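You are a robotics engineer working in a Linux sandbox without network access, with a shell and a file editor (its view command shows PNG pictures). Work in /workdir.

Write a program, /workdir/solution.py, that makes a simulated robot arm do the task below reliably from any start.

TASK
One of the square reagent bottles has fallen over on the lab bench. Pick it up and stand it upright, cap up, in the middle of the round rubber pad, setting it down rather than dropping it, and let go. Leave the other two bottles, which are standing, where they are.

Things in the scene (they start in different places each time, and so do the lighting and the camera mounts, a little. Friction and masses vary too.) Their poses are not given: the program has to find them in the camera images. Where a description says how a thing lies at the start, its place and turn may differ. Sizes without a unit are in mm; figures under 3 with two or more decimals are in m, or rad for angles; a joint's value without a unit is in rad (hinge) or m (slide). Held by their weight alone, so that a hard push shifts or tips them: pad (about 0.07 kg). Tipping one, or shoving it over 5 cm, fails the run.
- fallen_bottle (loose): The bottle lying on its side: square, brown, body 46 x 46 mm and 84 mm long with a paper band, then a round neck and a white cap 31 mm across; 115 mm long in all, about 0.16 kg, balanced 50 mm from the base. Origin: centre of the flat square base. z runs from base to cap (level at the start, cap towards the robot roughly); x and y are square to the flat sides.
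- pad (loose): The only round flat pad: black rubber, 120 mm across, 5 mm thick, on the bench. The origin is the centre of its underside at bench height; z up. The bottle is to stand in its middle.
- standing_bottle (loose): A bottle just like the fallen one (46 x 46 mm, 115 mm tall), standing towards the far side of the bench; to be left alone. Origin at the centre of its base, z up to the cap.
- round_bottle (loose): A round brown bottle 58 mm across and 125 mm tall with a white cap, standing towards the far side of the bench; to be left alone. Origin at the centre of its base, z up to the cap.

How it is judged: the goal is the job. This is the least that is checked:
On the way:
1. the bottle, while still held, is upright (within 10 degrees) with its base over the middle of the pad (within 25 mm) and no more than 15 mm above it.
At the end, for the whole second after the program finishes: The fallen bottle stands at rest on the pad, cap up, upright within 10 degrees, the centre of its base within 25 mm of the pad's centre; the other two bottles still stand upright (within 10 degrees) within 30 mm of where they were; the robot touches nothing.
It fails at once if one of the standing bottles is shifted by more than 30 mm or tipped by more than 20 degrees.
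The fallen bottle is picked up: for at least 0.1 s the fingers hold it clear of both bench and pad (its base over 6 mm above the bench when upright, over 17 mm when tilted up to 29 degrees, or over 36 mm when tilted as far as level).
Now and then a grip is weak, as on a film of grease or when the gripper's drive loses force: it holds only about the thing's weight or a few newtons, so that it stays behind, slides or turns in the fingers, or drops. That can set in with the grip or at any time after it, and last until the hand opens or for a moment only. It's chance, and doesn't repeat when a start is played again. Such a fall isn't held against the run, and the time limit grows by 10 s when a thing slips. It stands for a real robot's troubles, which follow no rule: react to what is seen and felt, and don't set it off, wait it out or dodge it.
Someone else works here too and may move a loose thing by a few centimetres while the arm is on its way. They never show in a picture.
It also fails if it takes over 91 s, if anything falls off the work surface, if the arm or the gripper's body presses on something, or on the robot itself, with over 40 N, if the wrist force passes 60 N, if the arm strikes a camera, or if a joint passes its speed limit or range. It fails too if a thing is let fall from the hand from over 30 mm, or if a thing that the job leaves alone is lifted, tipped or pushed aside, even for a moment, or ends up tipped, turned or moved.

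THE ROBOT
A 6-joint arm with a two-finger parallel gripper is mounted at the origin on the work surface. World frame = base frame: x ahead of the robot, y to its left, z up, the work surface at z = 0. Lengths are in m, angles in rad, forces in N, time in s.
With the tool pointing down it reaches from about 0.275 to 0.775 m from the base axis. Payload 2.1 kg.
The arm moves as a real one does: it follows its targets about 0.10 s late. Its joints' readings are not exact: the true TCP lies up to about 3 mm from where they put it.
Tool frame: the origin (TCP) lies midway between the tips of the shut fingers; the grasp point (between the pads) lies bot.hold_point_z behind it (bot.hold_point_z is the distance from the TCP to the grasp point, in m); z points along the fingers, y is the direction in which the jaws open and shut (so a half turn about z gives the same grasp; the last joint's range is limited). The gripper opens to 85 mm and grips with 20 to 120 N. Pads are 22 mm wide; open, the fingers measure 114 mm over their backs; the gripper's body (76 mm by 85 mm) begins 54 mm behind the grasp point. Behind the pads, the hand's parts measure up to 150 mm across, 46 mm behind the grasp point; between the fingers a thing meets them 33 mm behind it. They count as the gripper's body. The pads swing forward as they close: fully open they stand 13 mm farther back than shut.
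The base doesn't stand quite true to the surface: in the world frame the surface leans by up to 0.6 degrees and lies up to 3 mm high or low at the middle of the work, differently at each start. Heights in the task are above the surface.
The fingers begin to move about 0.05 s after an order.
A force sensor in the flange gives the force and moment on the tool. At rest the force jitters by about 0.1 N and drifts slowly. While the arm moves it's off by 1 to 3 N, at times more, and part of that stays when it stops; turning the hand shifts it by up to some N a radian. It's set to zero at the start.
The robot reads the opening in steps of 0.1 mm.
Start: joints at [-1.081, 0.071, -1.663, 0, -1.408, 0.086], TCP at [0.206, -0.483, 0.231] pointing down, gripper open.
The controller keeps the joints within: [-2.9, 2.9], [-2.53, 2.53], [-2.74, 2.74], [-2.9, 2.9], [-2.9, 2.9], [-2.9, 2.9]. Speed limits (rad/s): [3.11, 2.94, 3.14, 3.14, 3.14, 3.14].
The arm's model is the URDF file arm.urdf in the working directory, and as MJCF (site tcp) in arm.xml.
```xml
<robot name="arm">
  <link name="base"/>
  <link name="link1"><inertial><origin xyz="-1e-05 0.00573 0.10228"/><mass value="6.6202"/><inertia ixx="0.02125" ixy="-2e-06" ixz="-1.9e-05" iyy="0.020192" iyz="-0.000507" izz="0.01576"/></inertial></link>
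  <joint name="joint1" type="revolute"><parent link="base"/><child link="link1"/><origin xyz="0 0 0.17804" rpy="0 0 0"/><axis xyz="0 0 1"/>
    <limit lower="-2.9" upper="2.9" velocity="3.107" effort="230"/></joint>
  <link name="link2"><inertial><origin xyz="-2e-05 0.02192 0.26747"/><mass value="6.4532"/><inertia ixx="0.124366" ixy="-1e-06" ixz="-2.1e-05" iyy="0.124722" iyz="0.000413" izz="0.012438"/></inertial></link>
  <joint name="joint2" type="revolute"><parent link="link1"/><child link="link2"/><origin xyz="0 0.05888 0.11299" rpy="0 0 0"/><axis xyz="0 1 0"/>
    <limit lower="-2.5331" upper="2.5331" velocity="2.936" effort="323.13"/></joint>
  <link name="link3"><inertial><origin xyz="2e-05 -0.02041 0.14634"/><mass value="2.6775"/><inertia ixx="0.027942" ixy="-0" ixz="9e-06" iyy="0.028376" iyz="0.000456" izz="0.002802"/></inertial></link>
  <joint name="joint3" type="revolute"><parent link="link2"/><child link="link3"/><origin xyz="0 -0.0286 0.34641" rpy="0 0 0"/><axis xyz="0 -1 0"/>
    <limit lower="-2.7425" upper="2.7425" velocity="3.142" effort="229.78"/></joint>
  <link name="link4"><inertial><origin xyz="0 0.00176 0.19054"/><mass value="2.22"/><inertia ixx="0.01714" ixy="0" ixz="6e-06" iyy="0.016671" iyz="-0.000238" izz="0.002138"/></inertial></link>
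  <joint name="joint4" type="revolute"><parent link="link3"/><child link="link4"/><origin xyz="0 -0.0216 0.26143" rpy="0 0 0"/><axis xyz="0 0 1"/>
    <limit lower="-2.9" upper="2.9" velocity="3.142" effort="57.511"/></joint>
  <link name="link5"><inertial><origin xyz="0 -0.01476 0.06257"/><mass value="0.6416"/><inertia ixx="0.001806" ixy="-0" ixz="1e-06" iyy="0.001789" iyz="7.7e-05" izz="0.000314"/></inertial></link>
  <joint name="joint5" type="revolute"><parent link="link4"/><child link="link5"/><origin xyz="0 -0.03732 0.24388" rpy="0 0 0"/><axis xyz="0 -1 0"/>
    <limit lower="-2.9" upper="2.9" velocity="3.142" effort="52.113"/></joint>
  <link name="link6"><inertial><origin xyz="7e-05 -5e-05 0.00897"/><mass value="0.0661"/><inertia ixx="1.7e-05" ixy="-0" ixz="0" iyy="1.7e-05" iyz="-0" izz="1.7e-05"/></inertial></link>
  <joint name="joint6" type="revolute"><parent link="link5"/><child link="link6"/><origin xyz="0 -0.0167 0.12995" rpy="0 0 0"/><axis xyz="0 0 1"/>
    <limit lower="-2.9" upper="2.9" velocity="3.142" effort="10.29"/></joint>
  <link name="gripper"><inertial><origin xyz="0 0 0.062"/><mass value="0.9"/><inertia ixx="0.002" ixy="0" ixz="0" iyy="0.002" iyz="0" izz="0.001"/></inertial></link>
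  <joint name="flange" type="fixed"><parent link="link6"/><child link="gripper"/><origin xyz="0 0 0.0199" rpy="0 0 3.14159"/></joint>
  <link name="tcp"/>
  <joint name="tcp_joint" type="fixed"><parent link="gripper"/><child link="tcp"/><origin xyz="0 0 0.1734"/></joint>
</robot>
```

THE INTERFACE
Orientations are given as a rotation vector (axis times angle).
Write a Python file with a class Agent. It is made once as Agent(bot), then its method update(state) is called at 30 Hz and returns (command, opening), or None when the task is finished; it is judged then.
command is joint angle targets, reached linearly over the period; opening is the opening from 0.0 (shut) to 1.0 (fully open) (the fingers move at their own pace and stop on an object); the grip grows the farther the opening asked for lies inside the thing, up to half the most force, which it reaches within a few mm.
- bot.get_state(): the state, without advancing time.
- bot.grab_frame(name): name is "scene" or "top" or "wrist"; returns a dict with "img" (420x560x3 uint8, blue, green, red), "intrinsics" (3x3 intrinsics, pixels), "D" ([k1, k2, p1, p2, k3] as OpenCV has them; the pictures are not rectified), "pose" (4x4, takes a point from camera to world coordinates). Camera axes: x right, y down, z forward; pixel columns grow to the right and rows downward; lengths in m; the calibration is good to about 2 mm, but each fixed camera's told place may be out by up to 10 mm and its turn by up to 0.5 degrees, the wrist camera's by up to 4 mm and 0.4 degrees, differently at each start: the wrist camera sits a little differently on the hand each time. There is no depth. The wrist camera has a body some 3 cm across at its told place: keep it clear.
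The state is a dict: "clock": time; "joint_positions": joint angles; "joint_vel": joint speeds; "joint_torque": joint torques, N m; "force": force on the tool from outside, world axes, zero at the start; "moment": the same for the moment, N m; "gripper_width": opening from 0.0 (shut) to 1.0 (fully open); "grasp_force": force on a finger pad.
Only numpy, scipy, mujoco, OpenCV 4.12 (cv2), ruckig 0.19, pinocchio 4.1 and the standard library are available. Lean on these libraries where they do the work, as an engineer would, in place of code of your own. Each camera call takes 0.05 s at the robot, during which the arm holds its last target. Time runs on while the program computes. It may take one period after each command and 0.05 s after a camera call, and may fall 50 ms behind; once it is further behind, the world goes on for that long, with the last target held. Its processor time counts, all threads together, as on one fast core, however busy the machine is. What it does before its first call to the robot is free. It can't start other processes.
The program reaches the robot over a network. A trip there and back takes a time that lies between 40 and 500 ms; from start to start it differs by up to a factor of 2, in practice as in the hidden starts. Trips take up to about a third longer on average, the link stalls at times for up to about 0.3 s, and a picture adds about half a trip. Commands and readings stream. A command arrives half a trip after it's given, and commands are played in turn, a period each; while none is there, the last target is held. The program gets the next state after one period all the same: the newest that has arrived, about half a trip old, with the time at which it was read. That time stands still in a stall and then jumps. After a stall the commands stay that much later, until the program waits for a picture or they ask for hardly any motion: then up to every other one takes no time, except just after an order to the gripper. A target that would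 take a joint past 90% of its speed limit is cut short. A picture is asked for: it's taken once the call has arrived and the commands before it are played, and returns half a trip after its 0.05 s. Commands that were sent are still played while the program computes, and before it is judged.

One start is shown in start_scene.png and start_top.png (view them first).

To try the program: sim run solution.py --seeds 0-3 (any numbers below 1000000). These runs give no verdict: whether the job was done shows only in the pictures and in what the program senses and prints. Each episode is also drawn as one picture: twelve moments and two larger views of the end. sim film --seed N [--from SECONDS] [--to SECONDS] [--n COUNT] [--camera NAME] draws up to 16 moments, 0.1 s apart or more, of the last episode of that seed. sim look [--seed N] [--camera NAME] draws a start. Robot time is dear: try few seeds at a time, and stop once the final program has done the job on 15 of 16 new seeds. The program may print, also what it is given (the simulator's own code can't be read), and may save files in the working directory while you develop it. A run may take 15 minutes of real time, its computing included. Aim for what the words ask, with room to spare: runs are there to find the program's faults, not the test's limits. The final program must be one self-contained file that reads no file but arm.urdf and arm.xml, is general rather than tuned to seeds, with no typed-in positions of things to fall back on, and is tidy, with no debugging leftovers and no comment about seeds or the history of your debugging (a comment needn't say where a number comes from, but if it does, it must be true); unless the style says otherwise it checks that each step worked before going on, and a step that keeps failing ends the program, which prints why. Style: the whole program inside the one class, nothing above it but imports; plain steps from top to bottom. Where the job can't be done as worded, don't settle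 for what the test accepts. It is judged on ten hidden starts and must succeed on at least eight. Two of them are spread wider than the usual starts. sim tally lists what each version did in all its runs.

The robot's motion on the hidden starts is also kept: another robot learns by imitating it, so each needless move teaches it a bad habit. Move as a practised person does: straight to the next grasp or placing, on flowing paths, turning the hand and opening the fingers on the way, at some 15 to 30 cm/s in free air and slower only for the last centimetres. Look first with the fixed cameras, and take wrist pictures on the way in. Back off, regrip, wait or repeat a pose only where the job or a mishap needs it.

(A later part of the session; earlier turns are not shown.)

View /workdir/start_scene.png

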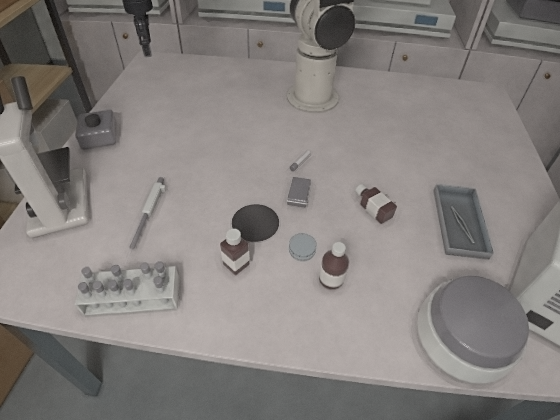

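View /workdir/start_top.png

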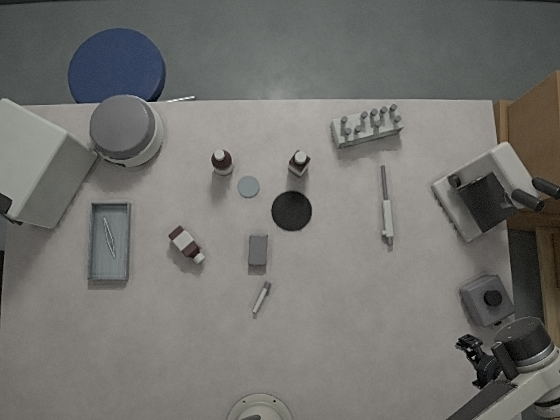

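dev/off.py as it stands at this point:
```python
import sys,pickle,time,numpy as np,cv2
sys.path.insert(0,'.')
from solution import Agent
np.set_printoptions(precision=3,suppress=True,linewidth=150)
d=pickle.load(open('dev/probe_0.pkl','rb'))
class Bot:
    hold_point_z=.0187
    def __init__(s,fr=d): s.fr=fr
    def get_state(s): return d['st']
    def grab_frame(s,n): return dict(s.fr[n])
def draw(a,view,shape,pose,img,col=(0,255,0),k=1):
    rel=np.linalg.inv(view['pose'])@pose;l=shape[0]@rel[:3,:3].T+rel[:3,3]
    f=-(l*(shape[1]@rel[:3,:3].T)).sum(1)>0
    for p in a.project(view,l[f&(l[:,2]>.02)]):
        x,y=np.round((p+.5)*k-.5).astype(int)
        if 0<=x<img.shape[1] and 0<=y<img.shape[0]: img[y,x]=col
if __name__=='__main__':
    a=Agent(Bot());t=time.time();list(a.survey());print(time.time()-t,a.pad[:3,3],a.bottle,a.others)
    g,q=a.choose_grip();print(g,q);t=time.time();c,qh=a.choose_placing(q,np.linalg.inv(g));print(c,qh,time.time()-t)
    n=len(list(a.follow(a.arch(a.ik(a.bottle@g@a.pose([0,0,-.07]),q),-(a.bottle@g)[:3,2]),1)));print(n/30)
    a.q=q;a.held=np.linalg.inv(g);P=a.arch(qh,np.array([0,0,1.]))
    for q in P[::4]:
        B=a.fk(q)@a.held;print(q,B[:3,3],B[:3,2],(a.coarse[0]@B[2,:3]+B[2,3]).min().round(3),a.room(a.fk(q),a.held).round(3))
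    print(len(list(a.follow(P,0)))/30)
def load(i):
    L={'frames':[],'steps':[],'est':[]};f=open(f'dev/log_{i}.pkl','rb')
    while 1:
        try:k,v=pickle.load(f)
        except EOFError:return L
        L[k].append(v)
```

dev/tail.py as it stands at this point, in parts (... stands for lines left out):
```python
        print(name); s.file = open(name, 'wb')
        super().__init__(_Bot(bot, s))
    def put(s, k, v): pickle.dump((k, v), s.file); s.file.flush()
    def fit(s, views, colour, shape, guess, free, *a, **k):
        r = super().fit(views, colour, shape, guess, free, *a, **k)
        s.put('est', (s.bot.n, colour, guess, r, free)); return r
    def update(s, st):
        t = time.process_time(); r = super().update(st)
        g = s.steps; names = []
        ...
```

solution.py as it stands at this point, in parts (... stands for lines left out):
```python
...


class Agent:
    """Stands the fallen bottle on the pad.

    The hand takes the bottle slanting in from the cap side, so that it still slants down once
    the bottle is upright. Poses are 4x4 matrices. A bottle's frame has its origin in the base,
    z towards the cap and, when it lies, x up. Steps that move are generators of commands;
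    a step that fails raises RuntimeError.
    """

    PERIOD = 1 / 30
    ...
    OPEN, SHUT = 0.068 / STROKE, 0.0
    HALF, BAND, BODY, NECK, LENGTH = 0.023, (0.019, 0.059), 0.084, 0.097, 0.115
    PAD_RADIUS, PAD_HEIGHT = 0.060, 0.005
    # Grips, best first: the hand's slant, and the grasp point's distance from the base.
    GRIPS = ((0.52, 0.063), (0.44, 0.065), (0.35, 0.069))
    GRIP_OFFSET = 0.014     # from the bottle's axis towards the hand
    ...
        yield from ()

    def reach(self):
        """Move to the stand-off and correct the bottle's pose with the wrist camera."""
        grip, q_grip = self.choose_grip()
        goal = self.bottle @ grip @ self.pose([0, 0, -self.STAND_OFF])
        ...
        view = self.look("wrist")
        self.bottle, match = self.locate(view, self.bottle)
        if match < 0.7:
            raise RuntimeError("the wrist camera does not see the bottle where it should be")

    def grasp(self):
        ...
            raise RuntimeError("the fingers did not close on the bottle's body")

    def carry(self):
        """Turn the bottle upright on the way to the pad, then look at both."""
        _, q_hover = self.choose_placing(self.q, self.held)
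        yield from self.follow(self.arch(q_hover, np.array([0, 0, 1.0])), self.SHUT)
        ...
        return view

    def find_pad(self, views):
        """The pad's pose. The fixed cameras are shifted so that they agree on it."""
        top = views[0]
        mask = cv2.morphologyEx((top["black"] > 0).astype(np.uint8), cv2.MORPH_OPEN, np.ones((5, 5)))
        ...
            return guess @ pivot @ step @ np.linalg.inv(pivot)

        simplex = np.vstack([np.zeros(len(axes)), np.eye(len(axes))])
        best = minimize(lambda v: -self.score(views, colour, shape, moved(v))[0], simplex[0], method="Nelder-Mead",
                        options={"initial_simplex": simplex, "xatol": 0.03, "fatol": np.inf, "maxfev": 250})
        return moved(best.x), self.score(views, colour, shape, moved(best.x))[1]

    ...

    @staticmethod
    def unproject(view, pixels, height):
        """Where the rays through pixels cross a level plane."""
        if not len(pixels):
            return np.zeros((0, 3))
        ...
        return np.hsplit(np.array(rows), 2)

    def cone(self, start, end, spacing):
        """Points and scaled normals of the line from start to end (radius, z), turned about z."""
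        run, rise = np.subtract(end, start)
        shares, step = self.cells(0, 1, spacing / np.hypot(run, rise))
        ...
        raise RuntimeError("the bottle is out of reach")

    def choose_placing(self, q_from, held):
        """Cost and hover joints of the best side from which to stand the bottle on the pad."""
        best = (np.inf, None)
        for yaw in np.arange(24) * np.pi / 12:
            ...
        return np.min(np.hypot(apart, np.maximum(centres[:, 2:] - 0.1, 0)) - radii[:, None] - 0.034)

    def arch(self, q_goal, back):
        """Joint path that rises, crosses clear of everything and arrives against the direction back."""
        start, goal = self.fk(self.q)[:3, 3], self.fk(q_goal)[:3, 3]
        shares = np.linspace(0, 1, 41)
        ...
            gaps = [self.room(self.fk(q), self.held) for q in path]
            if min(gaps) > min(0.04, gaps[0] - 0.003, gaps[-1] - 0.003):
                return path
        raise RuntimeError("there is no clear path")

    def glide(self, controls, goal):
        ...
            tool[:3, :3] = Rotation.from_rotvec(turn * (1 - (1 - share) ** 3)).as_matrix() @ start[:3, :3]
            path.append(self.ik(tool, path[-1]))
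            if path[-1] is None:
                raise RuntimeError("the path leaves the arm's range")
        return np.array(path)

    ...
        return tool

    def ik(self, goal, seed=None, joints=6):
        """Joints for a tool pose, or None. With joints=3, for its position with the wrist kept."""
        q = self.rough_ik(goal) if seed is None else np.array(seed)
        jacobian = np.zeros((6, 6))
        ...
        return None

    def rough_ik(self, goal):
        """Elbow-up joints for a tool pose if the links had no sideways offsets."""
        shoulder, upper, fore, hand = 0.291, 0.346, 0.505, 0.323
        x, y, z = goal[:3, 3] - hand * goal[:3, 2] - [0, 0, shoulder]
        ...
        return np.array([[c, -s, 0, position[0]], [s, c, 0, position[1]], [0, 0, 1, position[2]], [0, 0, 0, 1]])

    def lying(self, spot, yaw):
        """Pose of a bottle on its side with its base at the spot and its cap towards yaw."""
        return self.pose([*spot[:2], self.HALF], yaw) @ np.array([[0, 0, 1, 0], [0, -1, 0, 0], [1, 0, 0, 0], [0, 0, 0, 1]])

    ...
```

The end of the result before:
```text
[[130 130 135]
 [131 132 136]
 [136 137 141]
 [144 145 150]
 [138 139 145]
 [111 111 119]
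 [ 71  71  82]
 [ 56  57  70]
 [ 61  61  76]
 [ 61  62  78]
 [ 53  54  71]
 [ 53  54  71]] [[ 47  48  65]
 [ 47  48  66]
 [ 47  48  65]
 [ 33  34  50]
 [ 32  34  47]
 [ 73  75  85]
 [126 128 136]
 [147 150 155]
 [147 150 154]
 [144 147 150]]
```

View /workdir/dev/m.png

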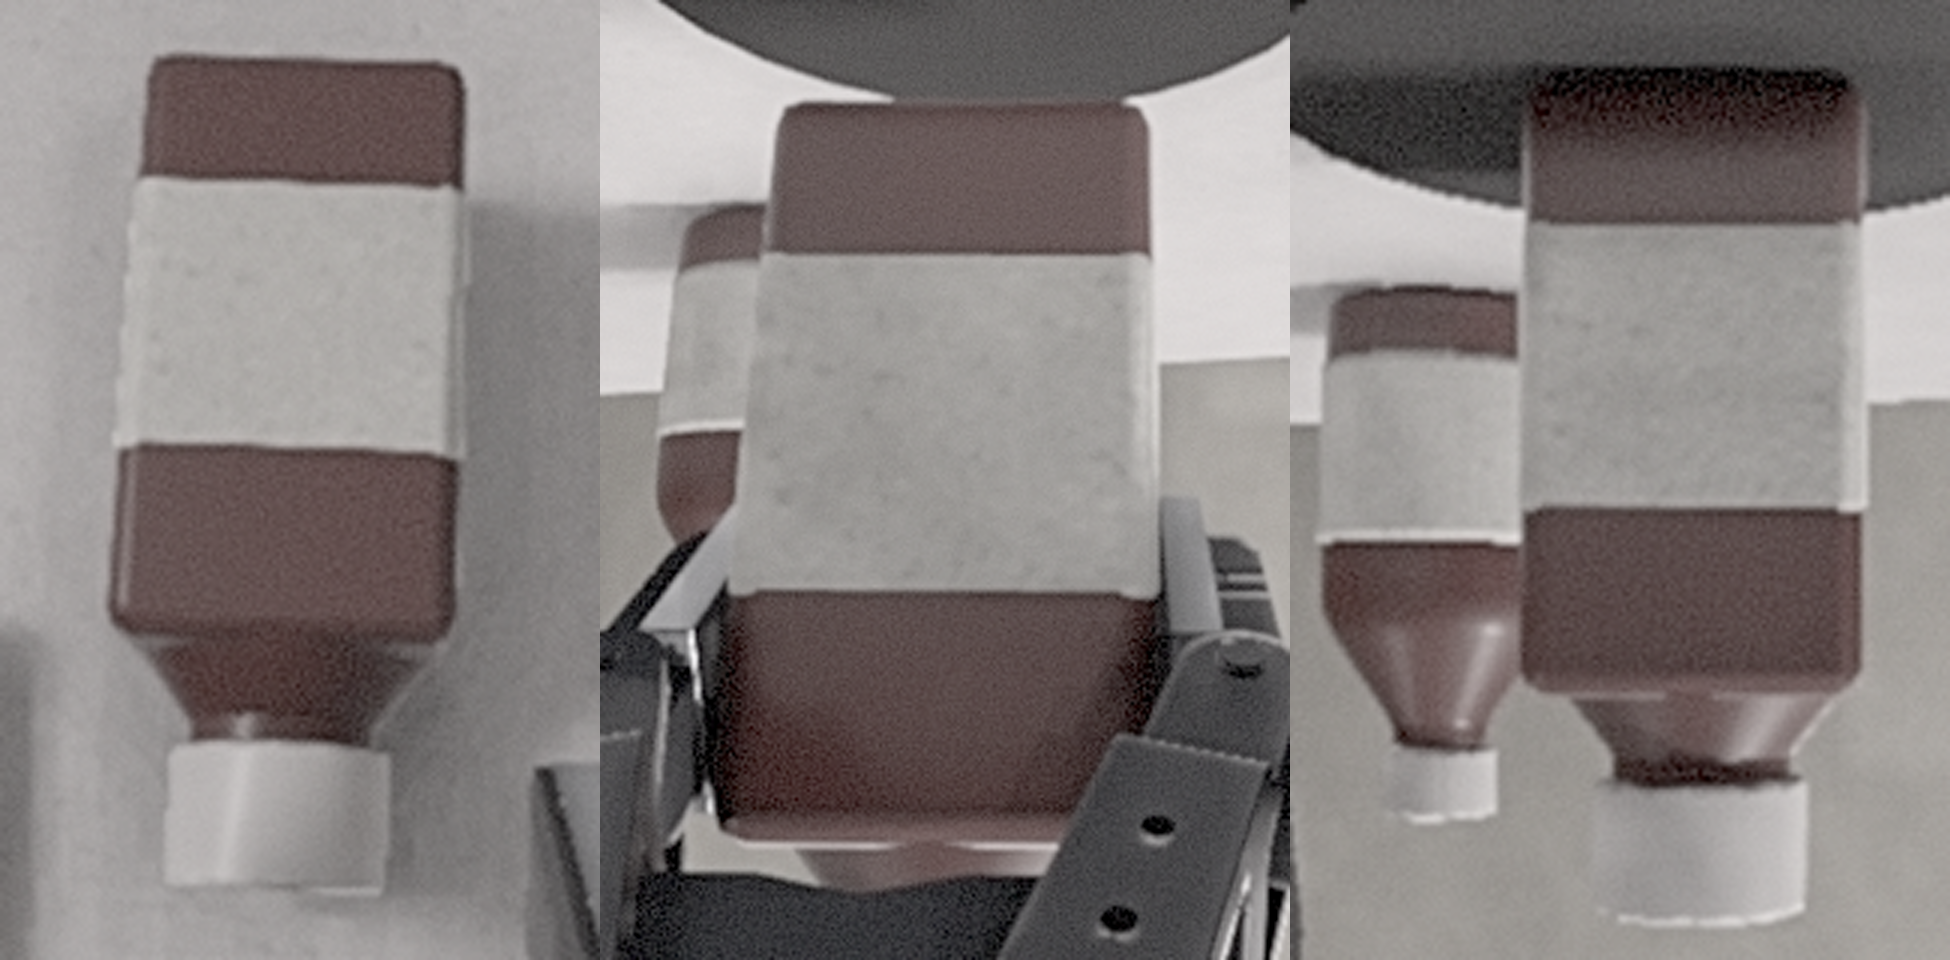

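```bash
cd /workdir; cat > solution.py <<'E'
import itertools

import cv2
import mujoco
import numpy as np
import ruckig
from scipy.interpolate import BPoly, CubicSpline
from scipy.ndimage import map_coordinates
from scipy.optimize import least_squares, minimize
from scipy.spatial.transform import Rotation


class Agent:
    """Stands the fallen bottle on the pad.

    The hand takes the bottle slanting in from the cap side, so that it still slants down once
    the bottle is upright. Poses are 4x4 matrices. The bottle's frame has its origin in the base,
    z towards the cap and, when it lies, x up. Steps that move are generators of commands;
    a step that fails raises RuntimeError.
    """

    PERIOD = 1 / 30
    ATTEMPTS = 6
    UP = np.array([0, 0, 1.0])

    # The robot.
    JOINT_RANGE = np.array([2.85, 2.45, 2.68, 2.87, 2.85, 2.87])
    SPEED, NEAR_SPEED, CREEP_SPEED, JOINT_SPEED = 0.28, 0.12, 0.007, 1.5
    STROKE = 0.085
    OPEN, SHUT = 0.068 / STROKE, 0.0
    FIRM = 15.0             # least finger force of a sound grip
    # Balls (x, y, z, radius) in the tool frame that cover fingers, knuckles, body, camera and wrist.
    HAND = np.array([[0, y, -0.018, 0.016] for y in (-0.04, 0.04)]
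                    + [[0, y, z, 0.024] for y in (-0.05, 0.05) for z in (-0.06, -0.095)]
                    + [[0, 0, -0.11, 0.048], [0, 0, -0.15, 0.048], [0.069, 0.017, -0.143, 0.02],
                       [0, 0, -0.21, 0.06], [0, 0, -0.27, 0.07], [0, 0, -0.33, 0.11]])

    # The things. BAND, BODY and NECK are distances from the bottle's base.
    HALF, ROUNDING, BAND, BODY, NECK = 0.023, 0.003, (0.019, 0.059), 0.084, 0.097
    PAD_RADIUS, PAD_HEIGHT = 0.060, 0.005
    CLUTTER = 0.025         # height kept free for the flat things on the bench

    # Grips, best first: the hand's slant, and the grasp point's distance from the base.
    GRIPS = ((0.52, 0.061), (0.44, 0.064), (0.35, 0.069), (0.28, 0.072))
    GRIP_OFFSET = 0.012     # from the bottle's axis towards the hand: keeps the shoulder off the links
    STAND_OFF = 0.07        # back from the grip, where the wrist camera looks at the bottle
    HOVER = 0.04            # above the pad, where it looks at grip and pad
    GAP = 0.003             # above the expected contact, where creeping begins

    def __init__(self, bot):
        self.bot = bot
        self.model = mujoco.MjModel.from_xml_path("arm.xml")
        self.data = mujoco.MjData(self.model)
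        self.glass, self.rubber = self.bottle_surface(), self.pad_surface()
        self.state = bot.get_state()
        self.q = self.home = np.array(self.state["joint_positions"])
        self.opening = 1.0
        self.camera_shifts = {}
        self.bottle = self.pad = None       # poses on the bench
        self.others = None                  # xy of the standing bottles
        self.grip = None                    # the tool in the bottle's frame, as planned
        self.held = None                    # the bottle in the tool frame, while it is held
        self.may_adjust = False             # whether a shifted grip may still be carried on with
        self.misled = False                 # whether the wrist camera contradicted the last survey
        self.steps = self.run()

    def update(self, state):
        self.state = state
        return next(self.steps, None)

    # ------------------------------------------------------------------ the job

    def run(self):
        for attempt in range(self.ATTEMPTS):
            try:
                if attempt:
                    yield from self.recover()
                if self.held is None:
                    yield from self.survey()
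                    yield from self.reach()
                    yield from self.grasp()
                yield from self.carry()
                yield from self.set_down()
                yield from self.let_go()
                self.check_result()
                return
            except RuntimeError as trouble:
                reason = trouble
                print(f"At {self.state['clock']:.1f} s: {reason}.")
        print(f"Giving up after {self.ATTEMPTS} attempts: {reason}.")

    def survey(self):
        """Find the things with the fixed cameras, moving the arm aside only if it hides them."""
        for aside in ((True,) if self.misled else (False, True)):
            if aside and np.abs(self.q - self.home).max() > 0.01:
                yield from self.follow(self.arch(self.home, self.UP, self.others), self.OPEN)
            views = [self.look("top"), self.look("scene")]
            if self.pad is None:
                self.pad = self.find_pad(views)
            bottle, match = self.find_bottle(views)
            if match > (0.5 if aside else 0.7):
                self.bottle, self.misled = bottle, False
                if self.others is None:
                    self.others = self.find_others(views[0])
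                return
        raise RuntimeError("the fixed cameras do not see the bottle")

    def reach(self):
        """Move to the stand-off and correct the bottle's pose with the wrist camera."""
        for _ in range(3):
            self.grip, q = self.choose_grip()
            avoid = np.vstack([self.others, self.bottle[:2, 3]]) if self.bottle[2, 2] > 0.7 else self.others
            yield from self.follow(self.arch(q, -self.fk(q)[:3, 2], avoid), self.OPEN)
            self.bottle, match = self.locate_bottle(self.look("wrist"), self.bottle)
            if match < 0.45:
                self.misled = True
                raise RuntimeError("the wrist camera does not see the bottle where it should be")
            self.grip, q = self.choose_grip()
            if np.abs(q - self.q).max() < 0.9 and np.linalg.norm((self.fk(q) - self.fk(self.q))[:3, 3]) < 0.06:
                return
        raise RuntimeError("the bottle is never where it was last seen")

    def grasp(self):
        goal = self.bottle @ self.grip
        lined_up = goal[:3, 3] - 0.06 * goal[:3, 2]
        free = self.state["force"]
        yield from self.follow(self.glide([lined_up, lined_up], goal), self.OPEN, self.NEAR_SPEED)
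        self.opening = self.SHUT
        widths = []
        for _ in range(45):
            yield self.q, self.opening
            widths.append(self.width())
            if self.state["grasp_force"] > self.FIRM and len(widths) > 1 and widths[-2] - widths[-1] < 0.0005:
                break
        if np.linalg.norm(self.state["force"] - free) > 20:
            raise RuntimeError("the hand presses on something")
        if not self.on_body() or self.state["grasp_force"] < self.FIRM:
            raise RuntimeError("the fingers have no firm grip on the bottle")
        square = self.grip_pose(np.arcsin(-self.grip[2, 2]), (self.grip @ [0, 0, -self.bot.hold_point_z, 1])[2])
        self.held, self.may_adjust = np.linalg.inv(square), True

    def carry(self):
        """Turn the bottle upright on the way to the pad, then look at both."""
        q = self.choose_placing(self.q, self.held)[1]
        if q is None:
            raise RuntimeError("the bottle cannot be stood on the pad with this grip")
        yield from self.follow(self.arch(q, self.UP, self.others), self.SHUT)
        view = self.look("wrist")
        self.locate_held(view)
        self.locate_pad(view)
        if self.tilt(self.fk(self.q) @ self.held) > np.radians(8):
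            raise RuntimeError("the bottle has turned in the fingers")

    def set_down(self):
        yaw = self.yaw(self.fk(self.q) @ self.held)
        goal = self.pose(self.pad[:3, 3] + (self.PAD_HEIGHT + self.GAP) * self.UP, yaw) @ np.linalg.inv(self.held)
        if self.room(goal, self.others) < 0:
            raise RuntimeError("there is no room for the hand on this side of the pad")
        free = self.state["force"][2]
        yield from self.follow(self.glide([goal[:3, 3] + 0.03 * self.UP], goal), self.SHUT, self.NEAR_SPEED)
        depth = yield from self.creep(free, self.GAP + 0.008)
        if abs(depth - self.GAP) > 0.004 or self.state["grasp_force"] < self.FIRM or not self.on_body():
            self.locate_held(self.look("wrist"))
            bottle = self.fk(self.q) @ self.held
            if self.tilt(bottle) > np.radians(6) or bottle[2, 3] - self.pad[2, 3] > self.PAD_HEIGHT + 0.004:
                raise RuntimeError("the bottle does not stand on the pad")

    def let_go(self):
        """Open, and draw back along the fingers."""
        self.opening = self.OPEN
        for _ in range(60):
            yield self.q, self.opening
            if self.width() > 2 * self.HALF + 0.003:
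                break
        else:
            raise RuntimeError("the fingers do not open")
        tool = self.fk(self.q)
        if self.held is not None:
            self.bottle, self.held = tool @ self.held, None
        goal = self.pose(0.015 * self.UP) @ tool @ self.pose([0, 0, -self.STAND_OFF])
        yield from self.follow(self.glide([], goal), self.OPEN, self.SPEED / 1.5)

    def check_result(self):
        view = self.look("wrist")
        bottle, match = self.fit_edges(view, self.bottle_edges, self.bottle, [self.UP, self.bottle[:3, 1]])
        offset, tilt = np.linalg.norm((bottle - self.pad)[:2, 3]), np.degrees(self.tilt(bottle))
        if match < 0.35 or offset > 0.015 or tilt > 7:
            raise RuntimeError("the bottle is not seen standing in the middle of the pad")
        print(f"Done: the bottle stands {offset * 1000:.0f} mm from the pad's centre, {tilt:.1f} degrees from upright.")

    def recover(self):
        """After a mishap, keep a grip that is still sound and usable; otherwise get the hand free."""
        if self.held is not None and self.width() > 0.015:
            view = self.look("wrist")
            yield self.q, self.opening
            if self.may_adjust and self.on_body() and self.state["grasp_force"] > self.FIRM:
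                self.may_adjust = False
                self.locate_held(view)
                if self.choose_placing(self.q, self.held)[1] is not None:
                    return
            if self.width() > 0.015:
                yield from self.put_back()
        self.held = None
        if self.fk(self.q)[2, 3] < 0.07:
            yield from self.let_go()

    def put_back(self):
        """Lower a badly held bottle onto the spot it came from, for a fresh grip."""
        picked = self.bottle @ self.grip
        q = self.ik(self.pose(0.09 * self.UP) @ picked)
        if q is None:
            raise RuntimeError("the bottle cannot be put back")
        yield from self.follow(self.arch(q, self.UP, self.others), self.SHUT, least_width=0.015)
        self.locate_held(self.look("wrist"), needed=False)
        goal = self.fk(self.q)
        if self.bottle[2, 2] < 0.7:
            rise = np.arcsin((goal @ self.held)[2, 2])
            if abs(rise) < 1.2:
                level = self.turned(goal, [self.bottle[:3, 1]], [0, 0, 0, -np.clip(rise, -0.6, 0.15)], [0, 0, -0.02])
                goal = level if self.ik(level, self.q) is not None else goal
        lowest = (self.glass[0] @ (goal @ self.held)[2, :3]).min() + (goal @ self.held)[2, 3]
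        lowest = min(lowest, (goal @ self.held @ [0, 0, 0.115, 1])[2] - 0.016)
        drop = min(lowest - 0.008, goal[2, 3] - picked[2, 3])
        goal = self.pose(-drop * self.UP) @ goal
        free = self.state["force"][2]
        yield from self.follow(self.glide([], goal), self.SHUT, self.NEAR_SPEED, least_width=0.015)
        yield from self.creep(free, min(0.025, goal[2, 3] - picked[2, 3] + 0.004))
        yield from self.let_go()

    def width(self):
        return self.state["gripper_width"] * self.STROKE

    def on_body(self):
        return abs(self.width() - 2 * self.HALF) < 0.005

    # ------------------------------------------------------------------ finding things

    def look(self, camera):
        """A picture with its brightness, and maps of bottle brown and pad black (1 yes, -1 no, 0 either)."""
        view = dict(self.bot.grab_frame(camera), name=camera)
        view["pose"] = self.pose(self.camera_shifts.get(camera, np.zeros(3))) @ view["pose"]
        view["tool"] = self.fk(self.bot.get_state()["joint_positions"])
        image = cv2.GaussianBlur(view["img"].astype(np.float32), (0, 0), 0.8)
        sample = image[::6, ::6].reshape(-1, 3)
        bench = np.median(sample[sample[:, 1] >= np.median(sample[:, 1])], axis=0)
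        blue, green, red = cv2.split(image / bench)
        redness = (red - np.maximum(green, blue) - np.abs(green - blue)) / (red + 0.1)
        level = np.clip(0.35 * np.sort(redness[::2, ::2], axis=None)[-30], 0.03, 0.05)
        brown, black = np.clip((redness / level - 1) * 3, -1, 1), np.clip((0.52 - green) * 10, -1, 1)
        blur = 2.5 if camera == "wrist" else 0.8
        view["bright"] = green
        view["brown"] = cv2.GaussianBlur(brown, (0, 0), blur)
        view["black"] = cv2.GaussianBlur(np.where(view["brown"] > 0, 0, black), (0, 0), blur)
        return view

    def find_pad(self, views):
        """The pad's pose. The fixed cameras are shifted so that they agree on it."""
        top, error, centre = views[0], 0.008, None
        for level in (0.35, 0.45, 0.55, 0.65):
            mask = ((top["bright"] < level) & (top["brown"] < 0)).astype(np.uint8)
            mask = cv2.morphologyEx(mask, cv2.MORPH_OPEN, np.ones((7, 7)))
            for outline in cv2.findContours(mask, cv2.RETR_LIST, cv2.CHAIN_APPROX_NONE)[0]:
                points = self.unproject(top, outline[:, 0], self.PAD_HEIGHT)
                miss = np.abs(np.linalg.norm(points - points.mean(axis=0), axis=1) - self.PAD_RADIUS).mean()
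                if miss < error and self.in_reach(points.mean(axis=0)):
                    error, centre = miss, points.mean(axis=0)
        if centre is None:
            raise RuntimeError("the top camera does not see the pad")
        fits = [self.fit_colour([view], "black", self.rubber, self.pose([*centre[:2], 0]), []) for view in views]
        if min(match for _, match in fits) < 0.7:
            return self.pose([*centre[:2], 0])
        middle = 0.7 * fits[0][0][:3, 3] + 0.3 * fits[1][0][:3, 3]
        for view, (pad, _) in zip(views, fits):
            self.camera_shifts[view["name"]] = middle - pad[:3, 3]
            view["pose"][:3, 3] += middle - pad[:3, 3]
        return self.pose(middle)

    def find_bottle(self, views):
        """The bottle's pose and match. Once the other two are known, it may also be standing."""
        guesses = []
        for view in views:
            if self.others is not None:
                self.blank_others(view)
                guesses += [self.pose([*spot[:2], 0], yaw) for spot in self.brown_spots(view, 0.075)
                            for yaw in (0, np.pi / 6, np.pi / 3)]
            guesses += [self.lying(spot, yaw) @ self.pose([0, 0, -along]) for spot in self.brown_spots(view, 0.04)
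                        for yaw in np.arange(16) * np.pi / 8 for along in (0.01, 0.076)]
        if self.others is not None:
            # The arm may hide the bottle from one camera, so each is also tried alone.
            groups = [views, views[:1], views[1:]]
        else:
            groups = [views]
        for_groups = [self.best_colour_fit(group, guesses) for group in groups]
        return for_groups[0] if for_groups[0][1] > 0.7 else max(for_groups, key=lambda fit: fit[1])

    def best_colour_fit(self, views, guesses):
        guesses = sorted(guesses, key=lambda guess: -self.score(views, "brown", self.glass, guess)[0])
        fits = [self.fit_colour(views, "brown", self.glass, guess, [self.UP]) for guess in guesses[:5]]
        return max(fits, key=lambda fit: self.score(views, "brown", self.glass, fit[0])[0], default=(None, 0))

    def find_others(self, top):
        middle = (self.bottle @ [0, 0, 0.045, 1])[:2]
        others = [spot[:2] for spot in self.brown_spots(top, 0.08) if np.linalg.norm(spot[:2] - middle) > 0.065]
        return np.reshape(others, (-1, 2))

    def blank_others(self, view):
        """Take the standing bottles out of a view's brown map."""
        for place in self.others:
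            corners = [[*(place + side), z] for side in itertools.product((-0.04, 0.04), repeat=2) for z in (0, 0.11)]
            hull = cv2.convexHull(self.project(view, np.array(corners), np.eye(4)).astype(np.int32))
            inside = cv2.fillConvexPoly(np.zeros(view["brown"].shape, np.uint8), hull, 1) > 0
            view["brown"][inside] = np.minimum(view["brown"][inside], 0)

    def brown_spots(self, view, height):
        _, _, stats, centres = cv2.connectedComponentsWithStats((view["brown"] > 0).astype(np.uint8))
        centres = centres[1:][stats[1:, cv2.CC_STAT_AREA] > 20]
        return [spot for spot in self.unproject(view, centres, height) if self.in_reach(spot)]

    @staticmethod
    def in_reach(spot):
        return spot[0] > 0.15 and 0.25 < np.hypot(*spot[:2]) < 0.9

    def locate_bottle(self, view, guess):
        """The pose and match of the bottle on the bench, allowing for its having been moved."""
        middle, shifts = [0, 0, 0.045], np.arange(-0.06, 0.061, 0.012)
        best = (guess, 0)
        for turns in ((0,), np.arange(1, 12) * np.pi / 6):
            guesses = [self.turned(guess, [self.UP], [x, y, 0, turn], middle)
                       for x in shifts for y in shifts for turn in turns]
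            rough, _ = self.best_colour_fit([view], guesses)
            fit = self.fit_edges(view, self.bottle_edges, rough, [self.UP, rough[:3, 1]])
            best = max(best, fit, key=lambda f: f[1])
            if best[1] > 0.65:
                break
        return best

    def locate_held(self, view, needed=True):
        """Measure how the bottle sits in the hand. It can only slide and turn between the pads."""
        tool = view["tool"]
        best = self.fit_edges(view, self.bottle_edges, tool @ self.held, [tool[:3, 1]])
        if best[1] < 0.65:
            guesses = [tool @ np.linalg.inv(self.grip_pose(slant, along, offset))
                       for slant in np.arange(-1.0, 2.2, 0.17) for along in np.arange(0.03, 0.115, 0.007)
                       for offset in np.arange(-0.014, 0.036, 0.007)]
            guesses.sort(key=lambda guess: -self.score([view], "brown", self.glass, guess)[0])
            fits = [self.fit_edges(view, self.bottle_edges, guess, [tool[:3, 1]]) for guess in guesses[:8]]
            best = max([best] + fits, key=lambda fit: fit[1])
        if best[1] > 0.4:
            self.held = np.linalg.inv(tool) @ best[0]
        elif needed:
            self.may_adjust = False
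            raise RuntimeError("the wrist camera cannot tell how the bottle is held")
        else:
            self.held = np.linalg.inv(tool) @ self.pose((tool @ [0, 0, -self.bot.hold_point_z, 1])[:3] - 0.1 * self.UP)

    def locate_pad(self, view):
        """Correct the pad's pose, allowing for its having been moved."""
        shifts = np.arange(-0.06, 0.061, 0.015)
        rough = max((self.pose([x, y, 0]) @ self.pad for x in shifts for y in shifts),
                    key=lambda guess: self.score([view], "black", self.rubber, guess)[0])
        rough, _ = self.fit_colour([view], "black", self.rubber, rough, [])
        pad, match = max((self.fit_edges(view, self.pad_edges, guess, []) for guess in (rough, self.pad)),
                         key=lambda fit: fit[1])
        if match < 0.35:
            self.pad = self.fit_colour([self.look("scene")], "black", self.rubber, self.pad, [])[0]
            raise RuntimeError("the wrist camera does not see the pad where it should be")
        self.pad = pad

    # ------------------------------------------------------------------ fitting shapes to pictures

    def score(self, views, colour, surface, pose):
        """Pixels of a surface that show the colour less those that don't, and the share that do."""
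        points, normals = surface
        gain = shown = total = 0.0
        for view in views:
            rays = (np.linalg.inv(pose) @ view["pose"])[:3, 3] - points
            facing = np.einsum("ij,ij->i", rays, normals)
            seen = facing > 0
            area = facing[seen] / np.linalg.norm(rays[seen], axis=1) ** 3
            values = self.sample(view[colour], self.project(view, points[seen], pose))
            gain, shown, total = gain + area @ values, shown + area @ (values > 0), total + area.sum()
        return gain, shown / max(total, 1e-9)

    def fit_colour(self, views, colour, surface, guess, axes):
        """Slide a surface level, and turn it about the axes, onto its colour. Gives pose and match."""
        middle = surface[0].mean(axis=0)

        def moved(values):
            return self.turned(guess, axes, [*values[:2] * 0.008, 0, *values[2:] * 0.15], middle)

        simplex = np.vstack([np.zeros(2 + len(axes)), np.eye(2 + len(axes))])
        best = minimize(lambda values: -self.score(views, colour, surface, moved(values))[0], simplex[0],
                        method="Nelder-Mead", options={"initial_simplex": simplex, "xatol": 0.05, "fatol": np.inf})
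        return moved(best.x), self.score(views, colour, surface, moved(best.x))[1]

    def fit_edges(self, view, edges, pose, axes):
        """Shift a shape, and turn it about the axes, onto the picture's edges. Gives pose and match."""
        guess, values, match = pose, np.zeros(3 + len(axes)), 0.0
        spread = np.array([0.006] * 3 + [0.1] * len(axes))
        middle = [0, 0, 0.04]
        for span in (14, 8, 4, 3):
            points, along, outward, brown = edges((np.linalg.inv(pose) @ view["pose"])[:3, 3])
            pixels = self.project(view, points, pose)
            normal = (self.project(view, points + 0.001 * along, pose) - pixels)[:, ::-1] * [1, -1]
            normal /= np.linalg.norm(normal, axis=1, keepdims=True) + 1e-9
            normal *= np.sign(np.sum(normal * (self.project(view, points + 0.001 * outward, pose) - pixels), axis=1))[:, None]
            inside = np.all((pixels > 5) & (pixels < np.array(view["bright"].shape[::-1]) - 5), axis=1)
            found, sound = self.rising_edges(view, pixels, normal, span, brown)
            sound &= inside
            if sound.sum() < 15:
                return guess, 0.0

            def misses(trial):
                moved = self.project(view, points[sound], self.turned(guess, axes, trial * spread, middle))
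                return np.r_[np.sum((moved - found[sound]) * normal[sound], axis=1), trial * 0.7]

            best = least_squares(misses, values, loss="soft_l1" if span > 10 else "cauchy", f_scale=span / 5, max_nfev=12)
            values, pose = best.x, self.turned(guess, axes, best.x * spread, middle)
            expected = np.sum(inside & (brown | ~brown.any()))
            match = min(1.0, np.sum(np.abs(best.fun[:sound.sum()]) < 1.2) / max(expected, 50))
        return pose, match

    def rising_edges(self, view, pixels, normal, span, brown):
        """The steepest dark-to-bright step along each normal, and whether it is a sound one."""
        offsets = np.arange(-span, span + 0.1, 0.5)
        lines = pixels[:, None] + offsets[:, None] * normal[:, None]
        slope = self.sample(view["bright"], lines + normal[:, None]) - self.sample(view["bright"], lines - normal[:, None])
        behind = self.sample(view["brown"], lines - 4 * normal[:, None]) > -0.3
        peak = np.argmax(np.where(behind | ~brown[:, None], slope, -1), axis=1)
        rows, inner = np.arange(len(pixels)), np.clip(peak, 1, len(offsets) - 2)
        before, top, after = (slope[rows, inner + step] for step in (-1, 0, 1))
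        shift = offsets[inner] + 0.5 * np.clip((after - before) / np.maximum(2 * (2 * top - before - after), 1e-6), -1, 1)
        found = pixels + shift[:, None] * normal
        dark, light = (self.sample(view["bright"], found + side * 3 * normal) for side in (-1, 1))
        return found, (peak == inner) & (behind[rows, peak] | ~brown) & (light > np.where(brown, 1.25, 1.5) * dark + 0.03)

    def bottle_edges(self, eye):
        """Points, directions, bright sides and brownness of the edges seen from a point in its frame."""
        flat, rows = self.HALF - self.ROUNDING, []
        sides = np.array([[1.0, 0, 0], [0, 1, 0], [-1, 0, 0], [0, -1, 0]])
        facing = sides @ eye > flat
        across = np.linspace(-flat + 0.001, flat - 0.001, 14)

        def grazing(point, direction, outside):
            normal = np.cross(direction, eye - point)
            return normal / np.linalg.norm(normal) * np.sign(normal @ outside)

        for i, side in enumerate(sides):
            next_side = sides[(i + 1) % 4]
            if facing[i] != facing[(i + 1) % 4]:
                corner = flat * (side + next_side)
                normal = grazing(corner, self.UP, corner)
                for z in np.arange(0.004, self.BODY - 0.003, 0.002):
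                    if np.abs(z - np.array(self.BAND)).min() > 0.0015:
                        paper = self.BAND[0] < z < self.BAND[1]
                        rows.append([*(corner + self.ROUNDING * normal + z * self.UP), *self.UP,
                                     *(-normal if paper else normal), not paper])
            if facing[i] != (eye[2] < self.ROUNDING):
                rim = flat * side + self.ROUNDING * self.UP
                normal = grazing(rim, next_side, side - self.UP)
                rows += [[*(rim + self.ROUNDING * normal + u * next_side), *next_side, *normal, True] for u in across]
            if side @ eye - self.HALF > 0.2 * np.linalg.norm(eye):
                rows += [[*(self.HALF * side + u * next_side + z * self.UP), *next_side, *(way * self.UP), True]
                         for z, way in zip(self.BAND, (1, -1)) for u in across]
        rows = np.reshape(rows, (-1, 10))
        return rows[:, :3], rows[:, 3:6], rows[:, 6:9], rows[:, 9] > 0

    def pad_edges(self, eye):
        """The same for the pad's outline: its lower rim on the near side, its upper rim beyond."""
        angles = np.linspace(0, 2 * np.pi, 150, endpoint=False)
        outward = np.c_[np.cos(angles), np.sin(angles), np.zeros(150)]
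        points = self.PAD_RADIUS * outward + np.outer(outward @ eye < self.PAD_RADIUS, self.PAD_HEIGHT * self.UP)
        return points, np.cross(self.UP, outward), outward, np.zeros(150, bool)

    def bottle_surface(self, spacing=0.005):
        """Points on the bottle's brown glass, and their normals scaled by area."""
        across, du = self.cells(-self.HALF, self.HALF, spacing)
        rows = [[u, v, 0, 0, 0, -du * du] for u in across for v in across]
        rows += [[u, v, self.BODY, 0, 0, du * du] for u in across for v in across if np.hypot(u, v) > 0.0215]
        for low, high in ((0, self.BAND[0]), (self.BAND[1], self.BODY)):
            along, dz = self.cells(low, high, spacing)
            for x, y in ((1, 0), (0, 1), (-1, 0), (0, -1)):
                rows += [[x * self.HALF + y * u, y * self.HALF + x * u, z, x * du * dz, y * du * dz, 0]
                         for u in across for z in along]
        rows += self.cone((0.0215, self.BODY), (0.014, self.NECK), spacing)
        return np.hsplit(np.array(rows), 2)

    def pad_surface(self, spacing=0.004):
        rim = (self.PAD_RADIUS, self.PAD_HEIGHT)
        rows = self.cone((self.PAD_RADIUS, 0), rim, spacing) + self.cone(rim, (0, self.PAD_HEIGHT), spacing)
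        return np.hsplit(np.array(rows), 2)

    def cone(self, start, end, spacing):
        """Points and scaled normals of the line from start to end (radius, z), turned about z."""
        run, rise = np.subtract(end, start)
        shares, step = self.cells(0, 1, spacing / np.hypot(run, rise))
        rows = []
        for radius, z in start + np.outer(shares, (run, rise)):
            angles, turn = self.cells(0, 2 * np.pi, spacing / radius)
            size = radius * turn * step
            rows += [[radius * c, radius * s, z, rise * c * size, rise * s * size, -run * size]
                     for c, s in zip(np.cos(angles), np.sin(angles))]
        return rows

    @staticmethod
    def cells(low, high, spacing):
        count = max(1, round((high - low) / spacing))
        return low + (np.arange(count) + 0.5) * (high - low) / count, (high - low) / count

    @staticmethod
    def sample(image, pixels):
        return map_coordinates(image, [pixels[..., 1], pixels[..., 0]], order=1)

    @staticmethod
    def project(view, points, pose):
        """Pixels of points given in the frame of a pose."""
        relative = np.linalg.inv(view["pose"]) @ pose
        local = points @ relative[:3, :3].T + relative[:3, 3]
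        ray = local[:, :2] / np.maximum(local[:, 2:], 0.01)
        matrix = np.asarray(view["intrinsics"])
        bent = ray * (1 + view["D"][0] * np.minimum(ray[:, :1] ** 2 + ray[:, 1:] ** 2, 2))
        return bent * matrix[0, 0] + matrix[:2, 2]

    @staticmethod
    def unproject(view, pixels, height):
        """Where the rays through pixels cross a level plane."""
        if not len(pixels):
            return np.zeros((0, 3))
        flat = cv2.undistortPoints(np.reshape(pixels, (-1, 1, 2)).astype(float),
                                   np.asarray(view["intrinsics"]), np.asarray(view["D"]))[:, 0]
        rays = np.c_[flat, np.ones(len(flat))] @ view["pose"][:3, :3].T
        eye = view["pose"][:3, 3]
        return eye + rays * (height - eye[2]) / rays[:, 2:]

    # ------------------------------------------------------------------ planning

    def grip_pose(self, slant, along, offset=GRIP_OFFSET):
        """The tool in the bottle's frame, coming from its x side, the camera towards the base."""
        c, s = np.cos(slant), np.sin(slant)
        grip = np.array([[s, 0, -c, offset], [0, -1, 0, 0], [-c, 0, -s, along], [0, 0, 0, 1]])
        return grip @ self.pose([0, 0, self.bot.hold_point_z])

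    def choose_grip(self):
        """The best grip in reach, and the joints of its stand-off."""
        standing = self.bottle[2, 2] > 0.7
        faces = [self.bottle @ self.pose([0, 0, 0], i * np.pi / 2) for i in range(4)]
        if not standing:
            faces = [max(faces, key=lambda face: face[2, 0])]
        # A hand that cannot turn far enough comes in a little askew; closing straightens the bottle.
        for skew, (slant, along) in itertools.product((0, 0.15, -0.15, 0.3, -0.3), self.GRIPS):
            options = []
            for face in faces:
                tool = self.turned(face @ self.grip_pose(slant, along), [self.UP], [0, 0, 0, skew],
                                   [0, 0, -self.bot.hold_point_z])
                back = tool @ self.pose([0, 0, -self.STAND_OFF])
                q_back = self.ik(back)
                q = None if q_back is None else self.ik(tool, q_back)
                if q is None or q[4] > -0.22 or min(self.room(tool, self.others), self.room(back, self.others)) < 0:
                    continue
                options.append((np.linalg.norm(q_back - self.q), face, np.linalg.inv(face) @ tool, q_back))
            if options:
                _, self.bottle, grip, q_back = min(options, key=lambda option: option[0])
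                return grip, q_back
        raise RuntimeError("no grip on the bottle is in reach")

    def choose_placing(self, q_from, held):
        """Cost and hover joints of the best side from which to stand the bottle on the pad."""
        best = (np.inf, None)
        for yaw in np.arange(36) * np.pi / 18:
            tool = self.pose(self.pad[:3, 3] + self.PAD_HEIGHT * self.UP, yaw) @ np.linalg.inv(held)
            back = self.pose(0.015 * self.UP) @ tool @ self.pose([0, 0, -self.STAND_OFF])
            room = min(self.room(tool, self.others), self.room(back, self.others))
            lowest = np.min(self.HAND[2:, :3] @ tool[2, :3] + tool[2, 3] - self.HAND[2:, 3])
            if room < 0.005 or lowest < self.CLUTTER:
                continue
            q = self.ik(self.pose(self.HOVER * self.UP) @ tool)
            if q is None or q[4] > -0.35 or not -2.5 < q[2] < -0.8 or self.ik(back, q) is None:
                continue
            wrist = tool @ [0, 0, -0.33, 1]
            cost = (np.linalg.norm((q - q_from) * [2, 1.5, 1, 1, 1, 0.7])
                    + 40 * max(0, 0.05 - room) + 20 * max(0, abs(wrist[1]) - 0.3))
            best = min(best, (cost, q), key=lambda option: option[0])
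        return best

    def room(self, tool, avoid, held=None):
        """Least gap from the hand, and the bottle if held, to bottles standing at the places to avoid."""
        centres, radii = self.HAND[:, :3] @ tool[:3, :3].T + tool[:3, 3], self.HAND[:, 3]
        if held is not None:
            bottle = tool @ held
            centres = np.vstack([centres, bottle[:3, 3] + np.outer([0.015, 0.045, 0.075, 0.1], bottle[:3, 2])])
            radii = np.r_[radii, 0.036, 0.033, 0.033, 0.022]
        apart = np.linalg.norm(centres[:, None, :2] - avoid, axis=2)
        return np.min(np.hypot(apart, np.maximum(centres[:, 2:] - 0.1, 0)) - radii[:, None] - 0.034, initial=1)

    def arch(self, q_goal, back, avoid):
        """Joint path that rises, crosses clear of everything and arrives against the direction back."""
        start, goal = self.fk(self.q)[:3, 3], self.fk(q_goal)[:3, 3]
        shares = np.linspace(0, 1, 41)
        turn = BPoly(np.array([0, 0, 0.3, 0.8, 1, 1])[:, None], [0, 1])(shares)
        small = np.linalg.norm(goal - start) < 0.06 and np.abs(q_goal - self.q).max() < 0.8
        for height in (0.1 if small else 0.15, 0.19, 0.23, 0.28, 0.34):
            leave = np.array([*start[:2], max(height, start[2])])
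            rise = max(height - goal[2], 0 if small else 0.03)
            arrive = goal + back * min(rise, 0.06) / back[2] + max(rise - 0.06, 0) * self.UP
            points = BPoly(np.array([start, leave, arrive, goal])[:, None], [0, 1])(shares)
            path = [self.ik(self.pose(point), self.q + share * (q_goal - self.q), joints=3)
                    for point, share in zip(points, turn)]
            if any(q is None for q in path):
                continue
            gaps = [self.room(self.fk(q), avoid, self.held) for q in path]
            if min(gaps) > min(0.04, gaps[0] - 0.004, gaps[-1] - 0.004):
                return np.array(path)
        raise RuntimeError("there is no clear path")

    def glide(self, controls, goal):
        """Joint path of a short curve to the goal, drawn towards the control points, turning early."""
        start = self.fk(self.q)
        shares = np.linspace(0, 1, 16)
        points = BPoly(np.array([start[:3, 3], *controls, goal[:3, 3]])[:, None], [0, 1])(shares)
        turn = Rotation.from_matrix(goal[:3, :3] @ start[:3, :3].T).as_rotvec()
        path = [self.q]
        for point, share in zip(points[1:], shares[1:]):
            tool = self.pose(point)
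            tool[:3, :3] = Rotation.from_rotvec(turn * (1 - (1 - share) ** 3)).as_matrix() @ start[:3, :3]
            path.append(self.ik(tool, path[-1]))
            if path[-1] is None:
                raise RuntimeError("the path leaves the arm's range")
        return np.array(path)

    # ------------------------------------------------------------------ moving

    def follow(self, path, opening, speed=SPEED, least_width=0.041):
        """Play a joint path smoothly, setting the fingers on the way. Brakes if a held bottle slips out."""
        tips = np.array([self.fk(q)[:3, 3] for q in path])
        times = np.c_[np.linalg.norm(np.diff(tips, axis=0), axis=1) / speed, np.diff(path, axis=0) / self.JOINT_SPEED]
        knots = np.r_[0, np.cumsum(np.linalg.norm(times, 4, axis=1) + 1e-5)]
        curve = CubicSpline(knots, path)
        generator, wish, step = ruckig.Ruckig(1, self.PERIOD), ruckig.InputParameter(1), ruckig.OutputParameter(1)
        wish.current_position, wish.target_position = [0.0], [knots[-1]]
        wish.max_velocity, wish.max_acceleration, wish.max_jerk = [1.0], [2.5], [12.0]
        self.opening, slipped, result = opening, False, ruckig.Result.Working
        while result == ruckig.Result.Working:
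            if self.held is not None and self.width() < least_width:
                slipped, wish.control_interface = True, ruckig.ControlInterface.Velocity
            result = generator.update(wish, step)
            step.pass_to_input(wish)
            self.q = curve(min(step.new_position[0], knots[-1]))
            yield self.q, self.opening
        if slipped:
            raise RuntimeError("the bottle has slipped")

    def creep(self, free, depth):
        """Lower until the force rises above its free value, never far ahead of the newest reading.

        Returns how far down the hand stopped.
        """
        start, lowered = self.fk(self.q), 0.0
        for _ in range(240):
            reached = start[2, 3] - self.fk(self.state["joint_positions"])[2, 3]
            if reached > -0.012 and self.state["force"][2] - free > 3.5:
                q = self.ik(self.pose(-reached * self.UP) @ start, self.q)
                self.q = self.q if q is None else q
                return reached
            if reached > depth - 0.001:
                break
            lowered = max(lowered, min(lowered + self.CREEP_SPEED * self.PERIOD, max(reached, -0.001) + 0.003, depth))
            q = self.ik(self.pose(-lowered * self.UP) @ start, self.q)
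            self.q = self.q if q is None else q
            yield self.q, self.opening
        return lowered

    # ------------------------------------------------------------------ geometry

    def fk(self, q):
        self.data.qpos[:] = q
        mujoco.mj_kinematics(self.model, self.data)
        tool = self.pose(self.data.site_xpos[0])
        tool[:3, :3] = self.data.site_xmat[0].reshape(3, 3)
        return tool

    def ik(self, goal, seed=None, joints=6):
        """Joints for a tool pose, or None. With joints=3, for its position with the wrist kept."""
        q = self.rough_ik(goal) if seed is None else np.array(seed)
        jacobian = np.zeros((6, 6))
        for _ in range(30):
            tool = self.fk(q)
            turn = Rotation.from_matrix(goal[:3, :3] @ tool[:3, :3].T).as_rotvec()
            error = np.r_[goal[:3, 3] - tool[:3, 3], turn][:joints]
            if np.abs(error).max() < 2e-5:
                if seed is None:
                    q = (q + np.pi) % (2 * np.pi) - np.pi
                return q if np.all(np.abs(q) < self.JOINT_RANGE) else None
            mujoco.mj_comPos(self.model, self.data)
            mujoco.mj_jacSite(self.model, self.data, jacobian[:3], jacobian[3:], 0)
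            part = jacobian[:joints, :joints]
            change = np.linalg.solve(part.T @ part + 1e-5 * np.eye(joints), part.T @ error)
            q[:joints] += change / max(1, np.abs(change).max() / 0.4)
        return None

    @staticmethod
    def rough_ik(goal):
        """Elbow-up joints for a tool pose if the links had no sideways offsets."""
        shoulder, upper, fore, hand = 0.291, 0.346, 0.505, 0.323
        x, y, z = goal[:3, 3] - hand * goal[:3, 2] - [0, 0, shoulder]
        elbow = np.arccos(np.clip((x * x + y * y + z * z - upper ** 2 - fore ** 2) / (2 * upper * fore), -0.95, 0.95))
        lean = np.arctan2(np.hypot(x, y), z) - np.arctan2(fore * np.sin(elbow), upper + fore * np.cos(elbow))
        forearm = Rotation.from_euler("ZY", [np.arctan2(y, x), lean + elbow])
        twist, bend, spin = (forearm.inv() * Rotation.from_matrix(goal[:3, :3] @ np.diag([-1, -1, 1]))).as_euler("ZYZ")
        return np.array([np.arctan2(y, x), lean, -elbow, twist, -bend, spin])

    @staticmethod
    def pose(position, yaw=0.0):
        c, s = np.cos(yaw), np.sin(yaw)
        return np.array([[c, -s, 0, position[0]], [s, c, 0, position[1]], [0, 0, 1, position[2]], [0, 0, 0, 1]])

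    @staticmethod
    def turned(pose, axes, change, pivot):
        """A pose shifted by change[:3] and turned by the rest about world axes through its own point pivot."""
        turn = cv2.Rodrigues(np.reshape(axes, (-1, 3)).T @ np.asarray(change[3:], float))[0]
        centre = pose[:3, :3] @ pivot + pose[:3, 3]
        result = np.eye(4)
        result[:3, :3] = turn @ pose[:3, :3]
        result[:3, 3] = centre + change[:3] - result[:3, :3] @ pivot
        return result

    def lying(self, spot, yaw):
        """Pose of a bottle on its side with its base at the spot and its cap towards yaw."""
        on_side = np.array([[0, 0, 1, 0], [0, -1, 0, 0], [1, 0, 0, 0], [0, 0, 0, 1]])
        return self.pose([*spot[:2], self.HALF], yaw) @ on_side

    @staticmethod
    def tilt(bottle):
        return np.arccos(min(bottle[2, 2], 1))

    @staticmethod
    def yaw(bottle):
        return np.arctan2(-bottle[0, 1], bottle[1, 1])
E
python3 - <<'E'
import re
s=open('dev/tail.py').read()
s=s.replace("""    def fit(s, views, colour, shape, guess, free, *a, **k):
        r = super().fit(views, colour, shape, guess, free, *a, **k)
        s.put('est', (s.bot.n, colour, guess, r, free)); return r
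""","""    def fit_edges(s, view, edges, pose, axes):
        r = super().fit_edges(view, edges, pose, axes)
        s.put('est', (s.bot.n, edges.__name__, pose, r, axes)); return r
""")
open('dev/tail.py','w').write(s)
E
cat > dev/cal.py <<'E'
import sys;sys.path.insert(0,'dev')
from off import *
L=load(1)
def view(a,L,k):
    n,f,st=L['frames'][k];a.bot.fr={n:f};a.bot.get_state=lambda:st;return a.look(n)
a=Agent(Bot())
for band in [(.019,.059),(.018,.058),(.017,.058),(.018,.059),(.018,.057),(.020,.060)]:
  a.BAND=band;print(band)
  for k in (2,3,4):
    v=view(a,L,k)
    e=[e for e in L['est'] if e[0]==k and e[1]=='brown'][-1]
    g=e[3][0] if k!=3 else e[2]
    t=time.time();P,m=a.fit_edges(v,a.bottle_edges,g,[v['tool'][:3,1]] if k==3 else [a.UP,g[:3,1]])
    pts,al,out,br=a.bottle_edges((np.linalg.inv(P)@v['pose'])[:3,3])
    print(' ',k,'%.2f'%m,P[:3,3]*1000,P[:3,2],'%.3f'%(time.time()-t), (np.linalg.inv(P)@v['tool']@[0,0,-.0187,1])[:3]*1000)
v=view(a,L,3);a.pad=a.pose([.638,.173,0]);t=time.time();a.locate_pad(v);print(a.pad[:3,3]*1000,time.time()-t,a.fit_edges(v,a.pad_edges,a.pad,[])[1])
v=view(a,L,4);P,m=a.fit_edges(v,a.pad_edges,a.pad,[]);print(P[:3,3]*1000,m)
E
python3 dev/cal.py
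```

```text
(0.019, 0.059)
  2 0.82 [598.153 -66.751  19.14 ] [-0.983  0.184 -0.01 ] 0.022 [ 80.095   5.032 115.296]
  3 0.59 [638.049 171.24   54.068] [-0.204  0.054  0.978] 0.026 [ 2.189 -1.348 56.269]
  4 0.66 [629.335 174.515   3.389] [ 0.352 -0.105  0.93 ] 0.030 [109.392   2.504  69.199]
(0.018, 0.058)
  2 0.82 [597.778 -66.782  20.738] [-0.982  0.186 -0.037] 0.020 [ 81.567   4.885 112.8  ]
  3 0.60 [637.464 171.42   55.544] [-0.217  0.057  0.975] 0.022 [ 1.139 -1.324 54.719]
  4 0.63 [626.188 175.086   4.506] [ 0.353 -0.112  0.929] 0.030 [106.204   4.881  68.927]
(0.017, 0.058)
  2 0.82 [597.756 -66.765  20.701] [-0.982  0.186 -0.036] 0.020 [ 81.518   4.911 112.833]
  3 0.54 [629.766 173.403  43.94 ] [ 0.304 -0.083  0.949] 0.023 [25.509 -1.418 59.679]
  4 0.43 [620.274 178.236   5.079] [ 0.512 -0.13   0.849] 0.028 [110.856  -3.792  52.091]
(0.018, 0.059)
  2 0.82 [598.149 -66.742  19.102] [-0.983  0.184 -0.009] 0.021 [ 79.99    5.045 115.388]
  3 0.54 [639.583 170.944  56.236] [-0.259  0.069  0.963] 0.025 [ 0.933 -1.234 54.629]
  4 0.48 [623.943 176.831   3.675] [ 0.484 -0.119  0.867] 0.030 [112.949  -5.976  55.244]
(0.018, 0.057)
  2 0.82 [597.386 -66.771  22.416] [-0.98   0.187 -0.067] 0.022 [ 83.261   4.884 109.996]
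  3 0.60 [635.432 171.908  54.438] [-0.16   0.042  0.986] 0.024 [ 2.182 -1.381 55.298]
  4 0.61 [623.359 176.294   5.702] [ 0.381 -0.125  0.916] 0.034 [105.01    6.996  65.525]
(0.02, 0.06)
  2 0.82 [598.494 -66.778  17.615] [-0.983  0.184  0.015] 0.023 [ 78.677   5.056 117.643]
  3 0.62 [638.082 171.257  53.594] [-0.217  0.057  0.975] 0.024 [ 1.334 -1.324 56.762]
  4 0.67 [638.361 173.048   6.486] [ 0.043 -0.013  0.999] 0.024 [89.934  1.784 97.469]
[639.29  169.158   2.295] 0.04341244697570801 0.7727272727272727
[640.764 168.381   2.381] 0.9333333333333333
```

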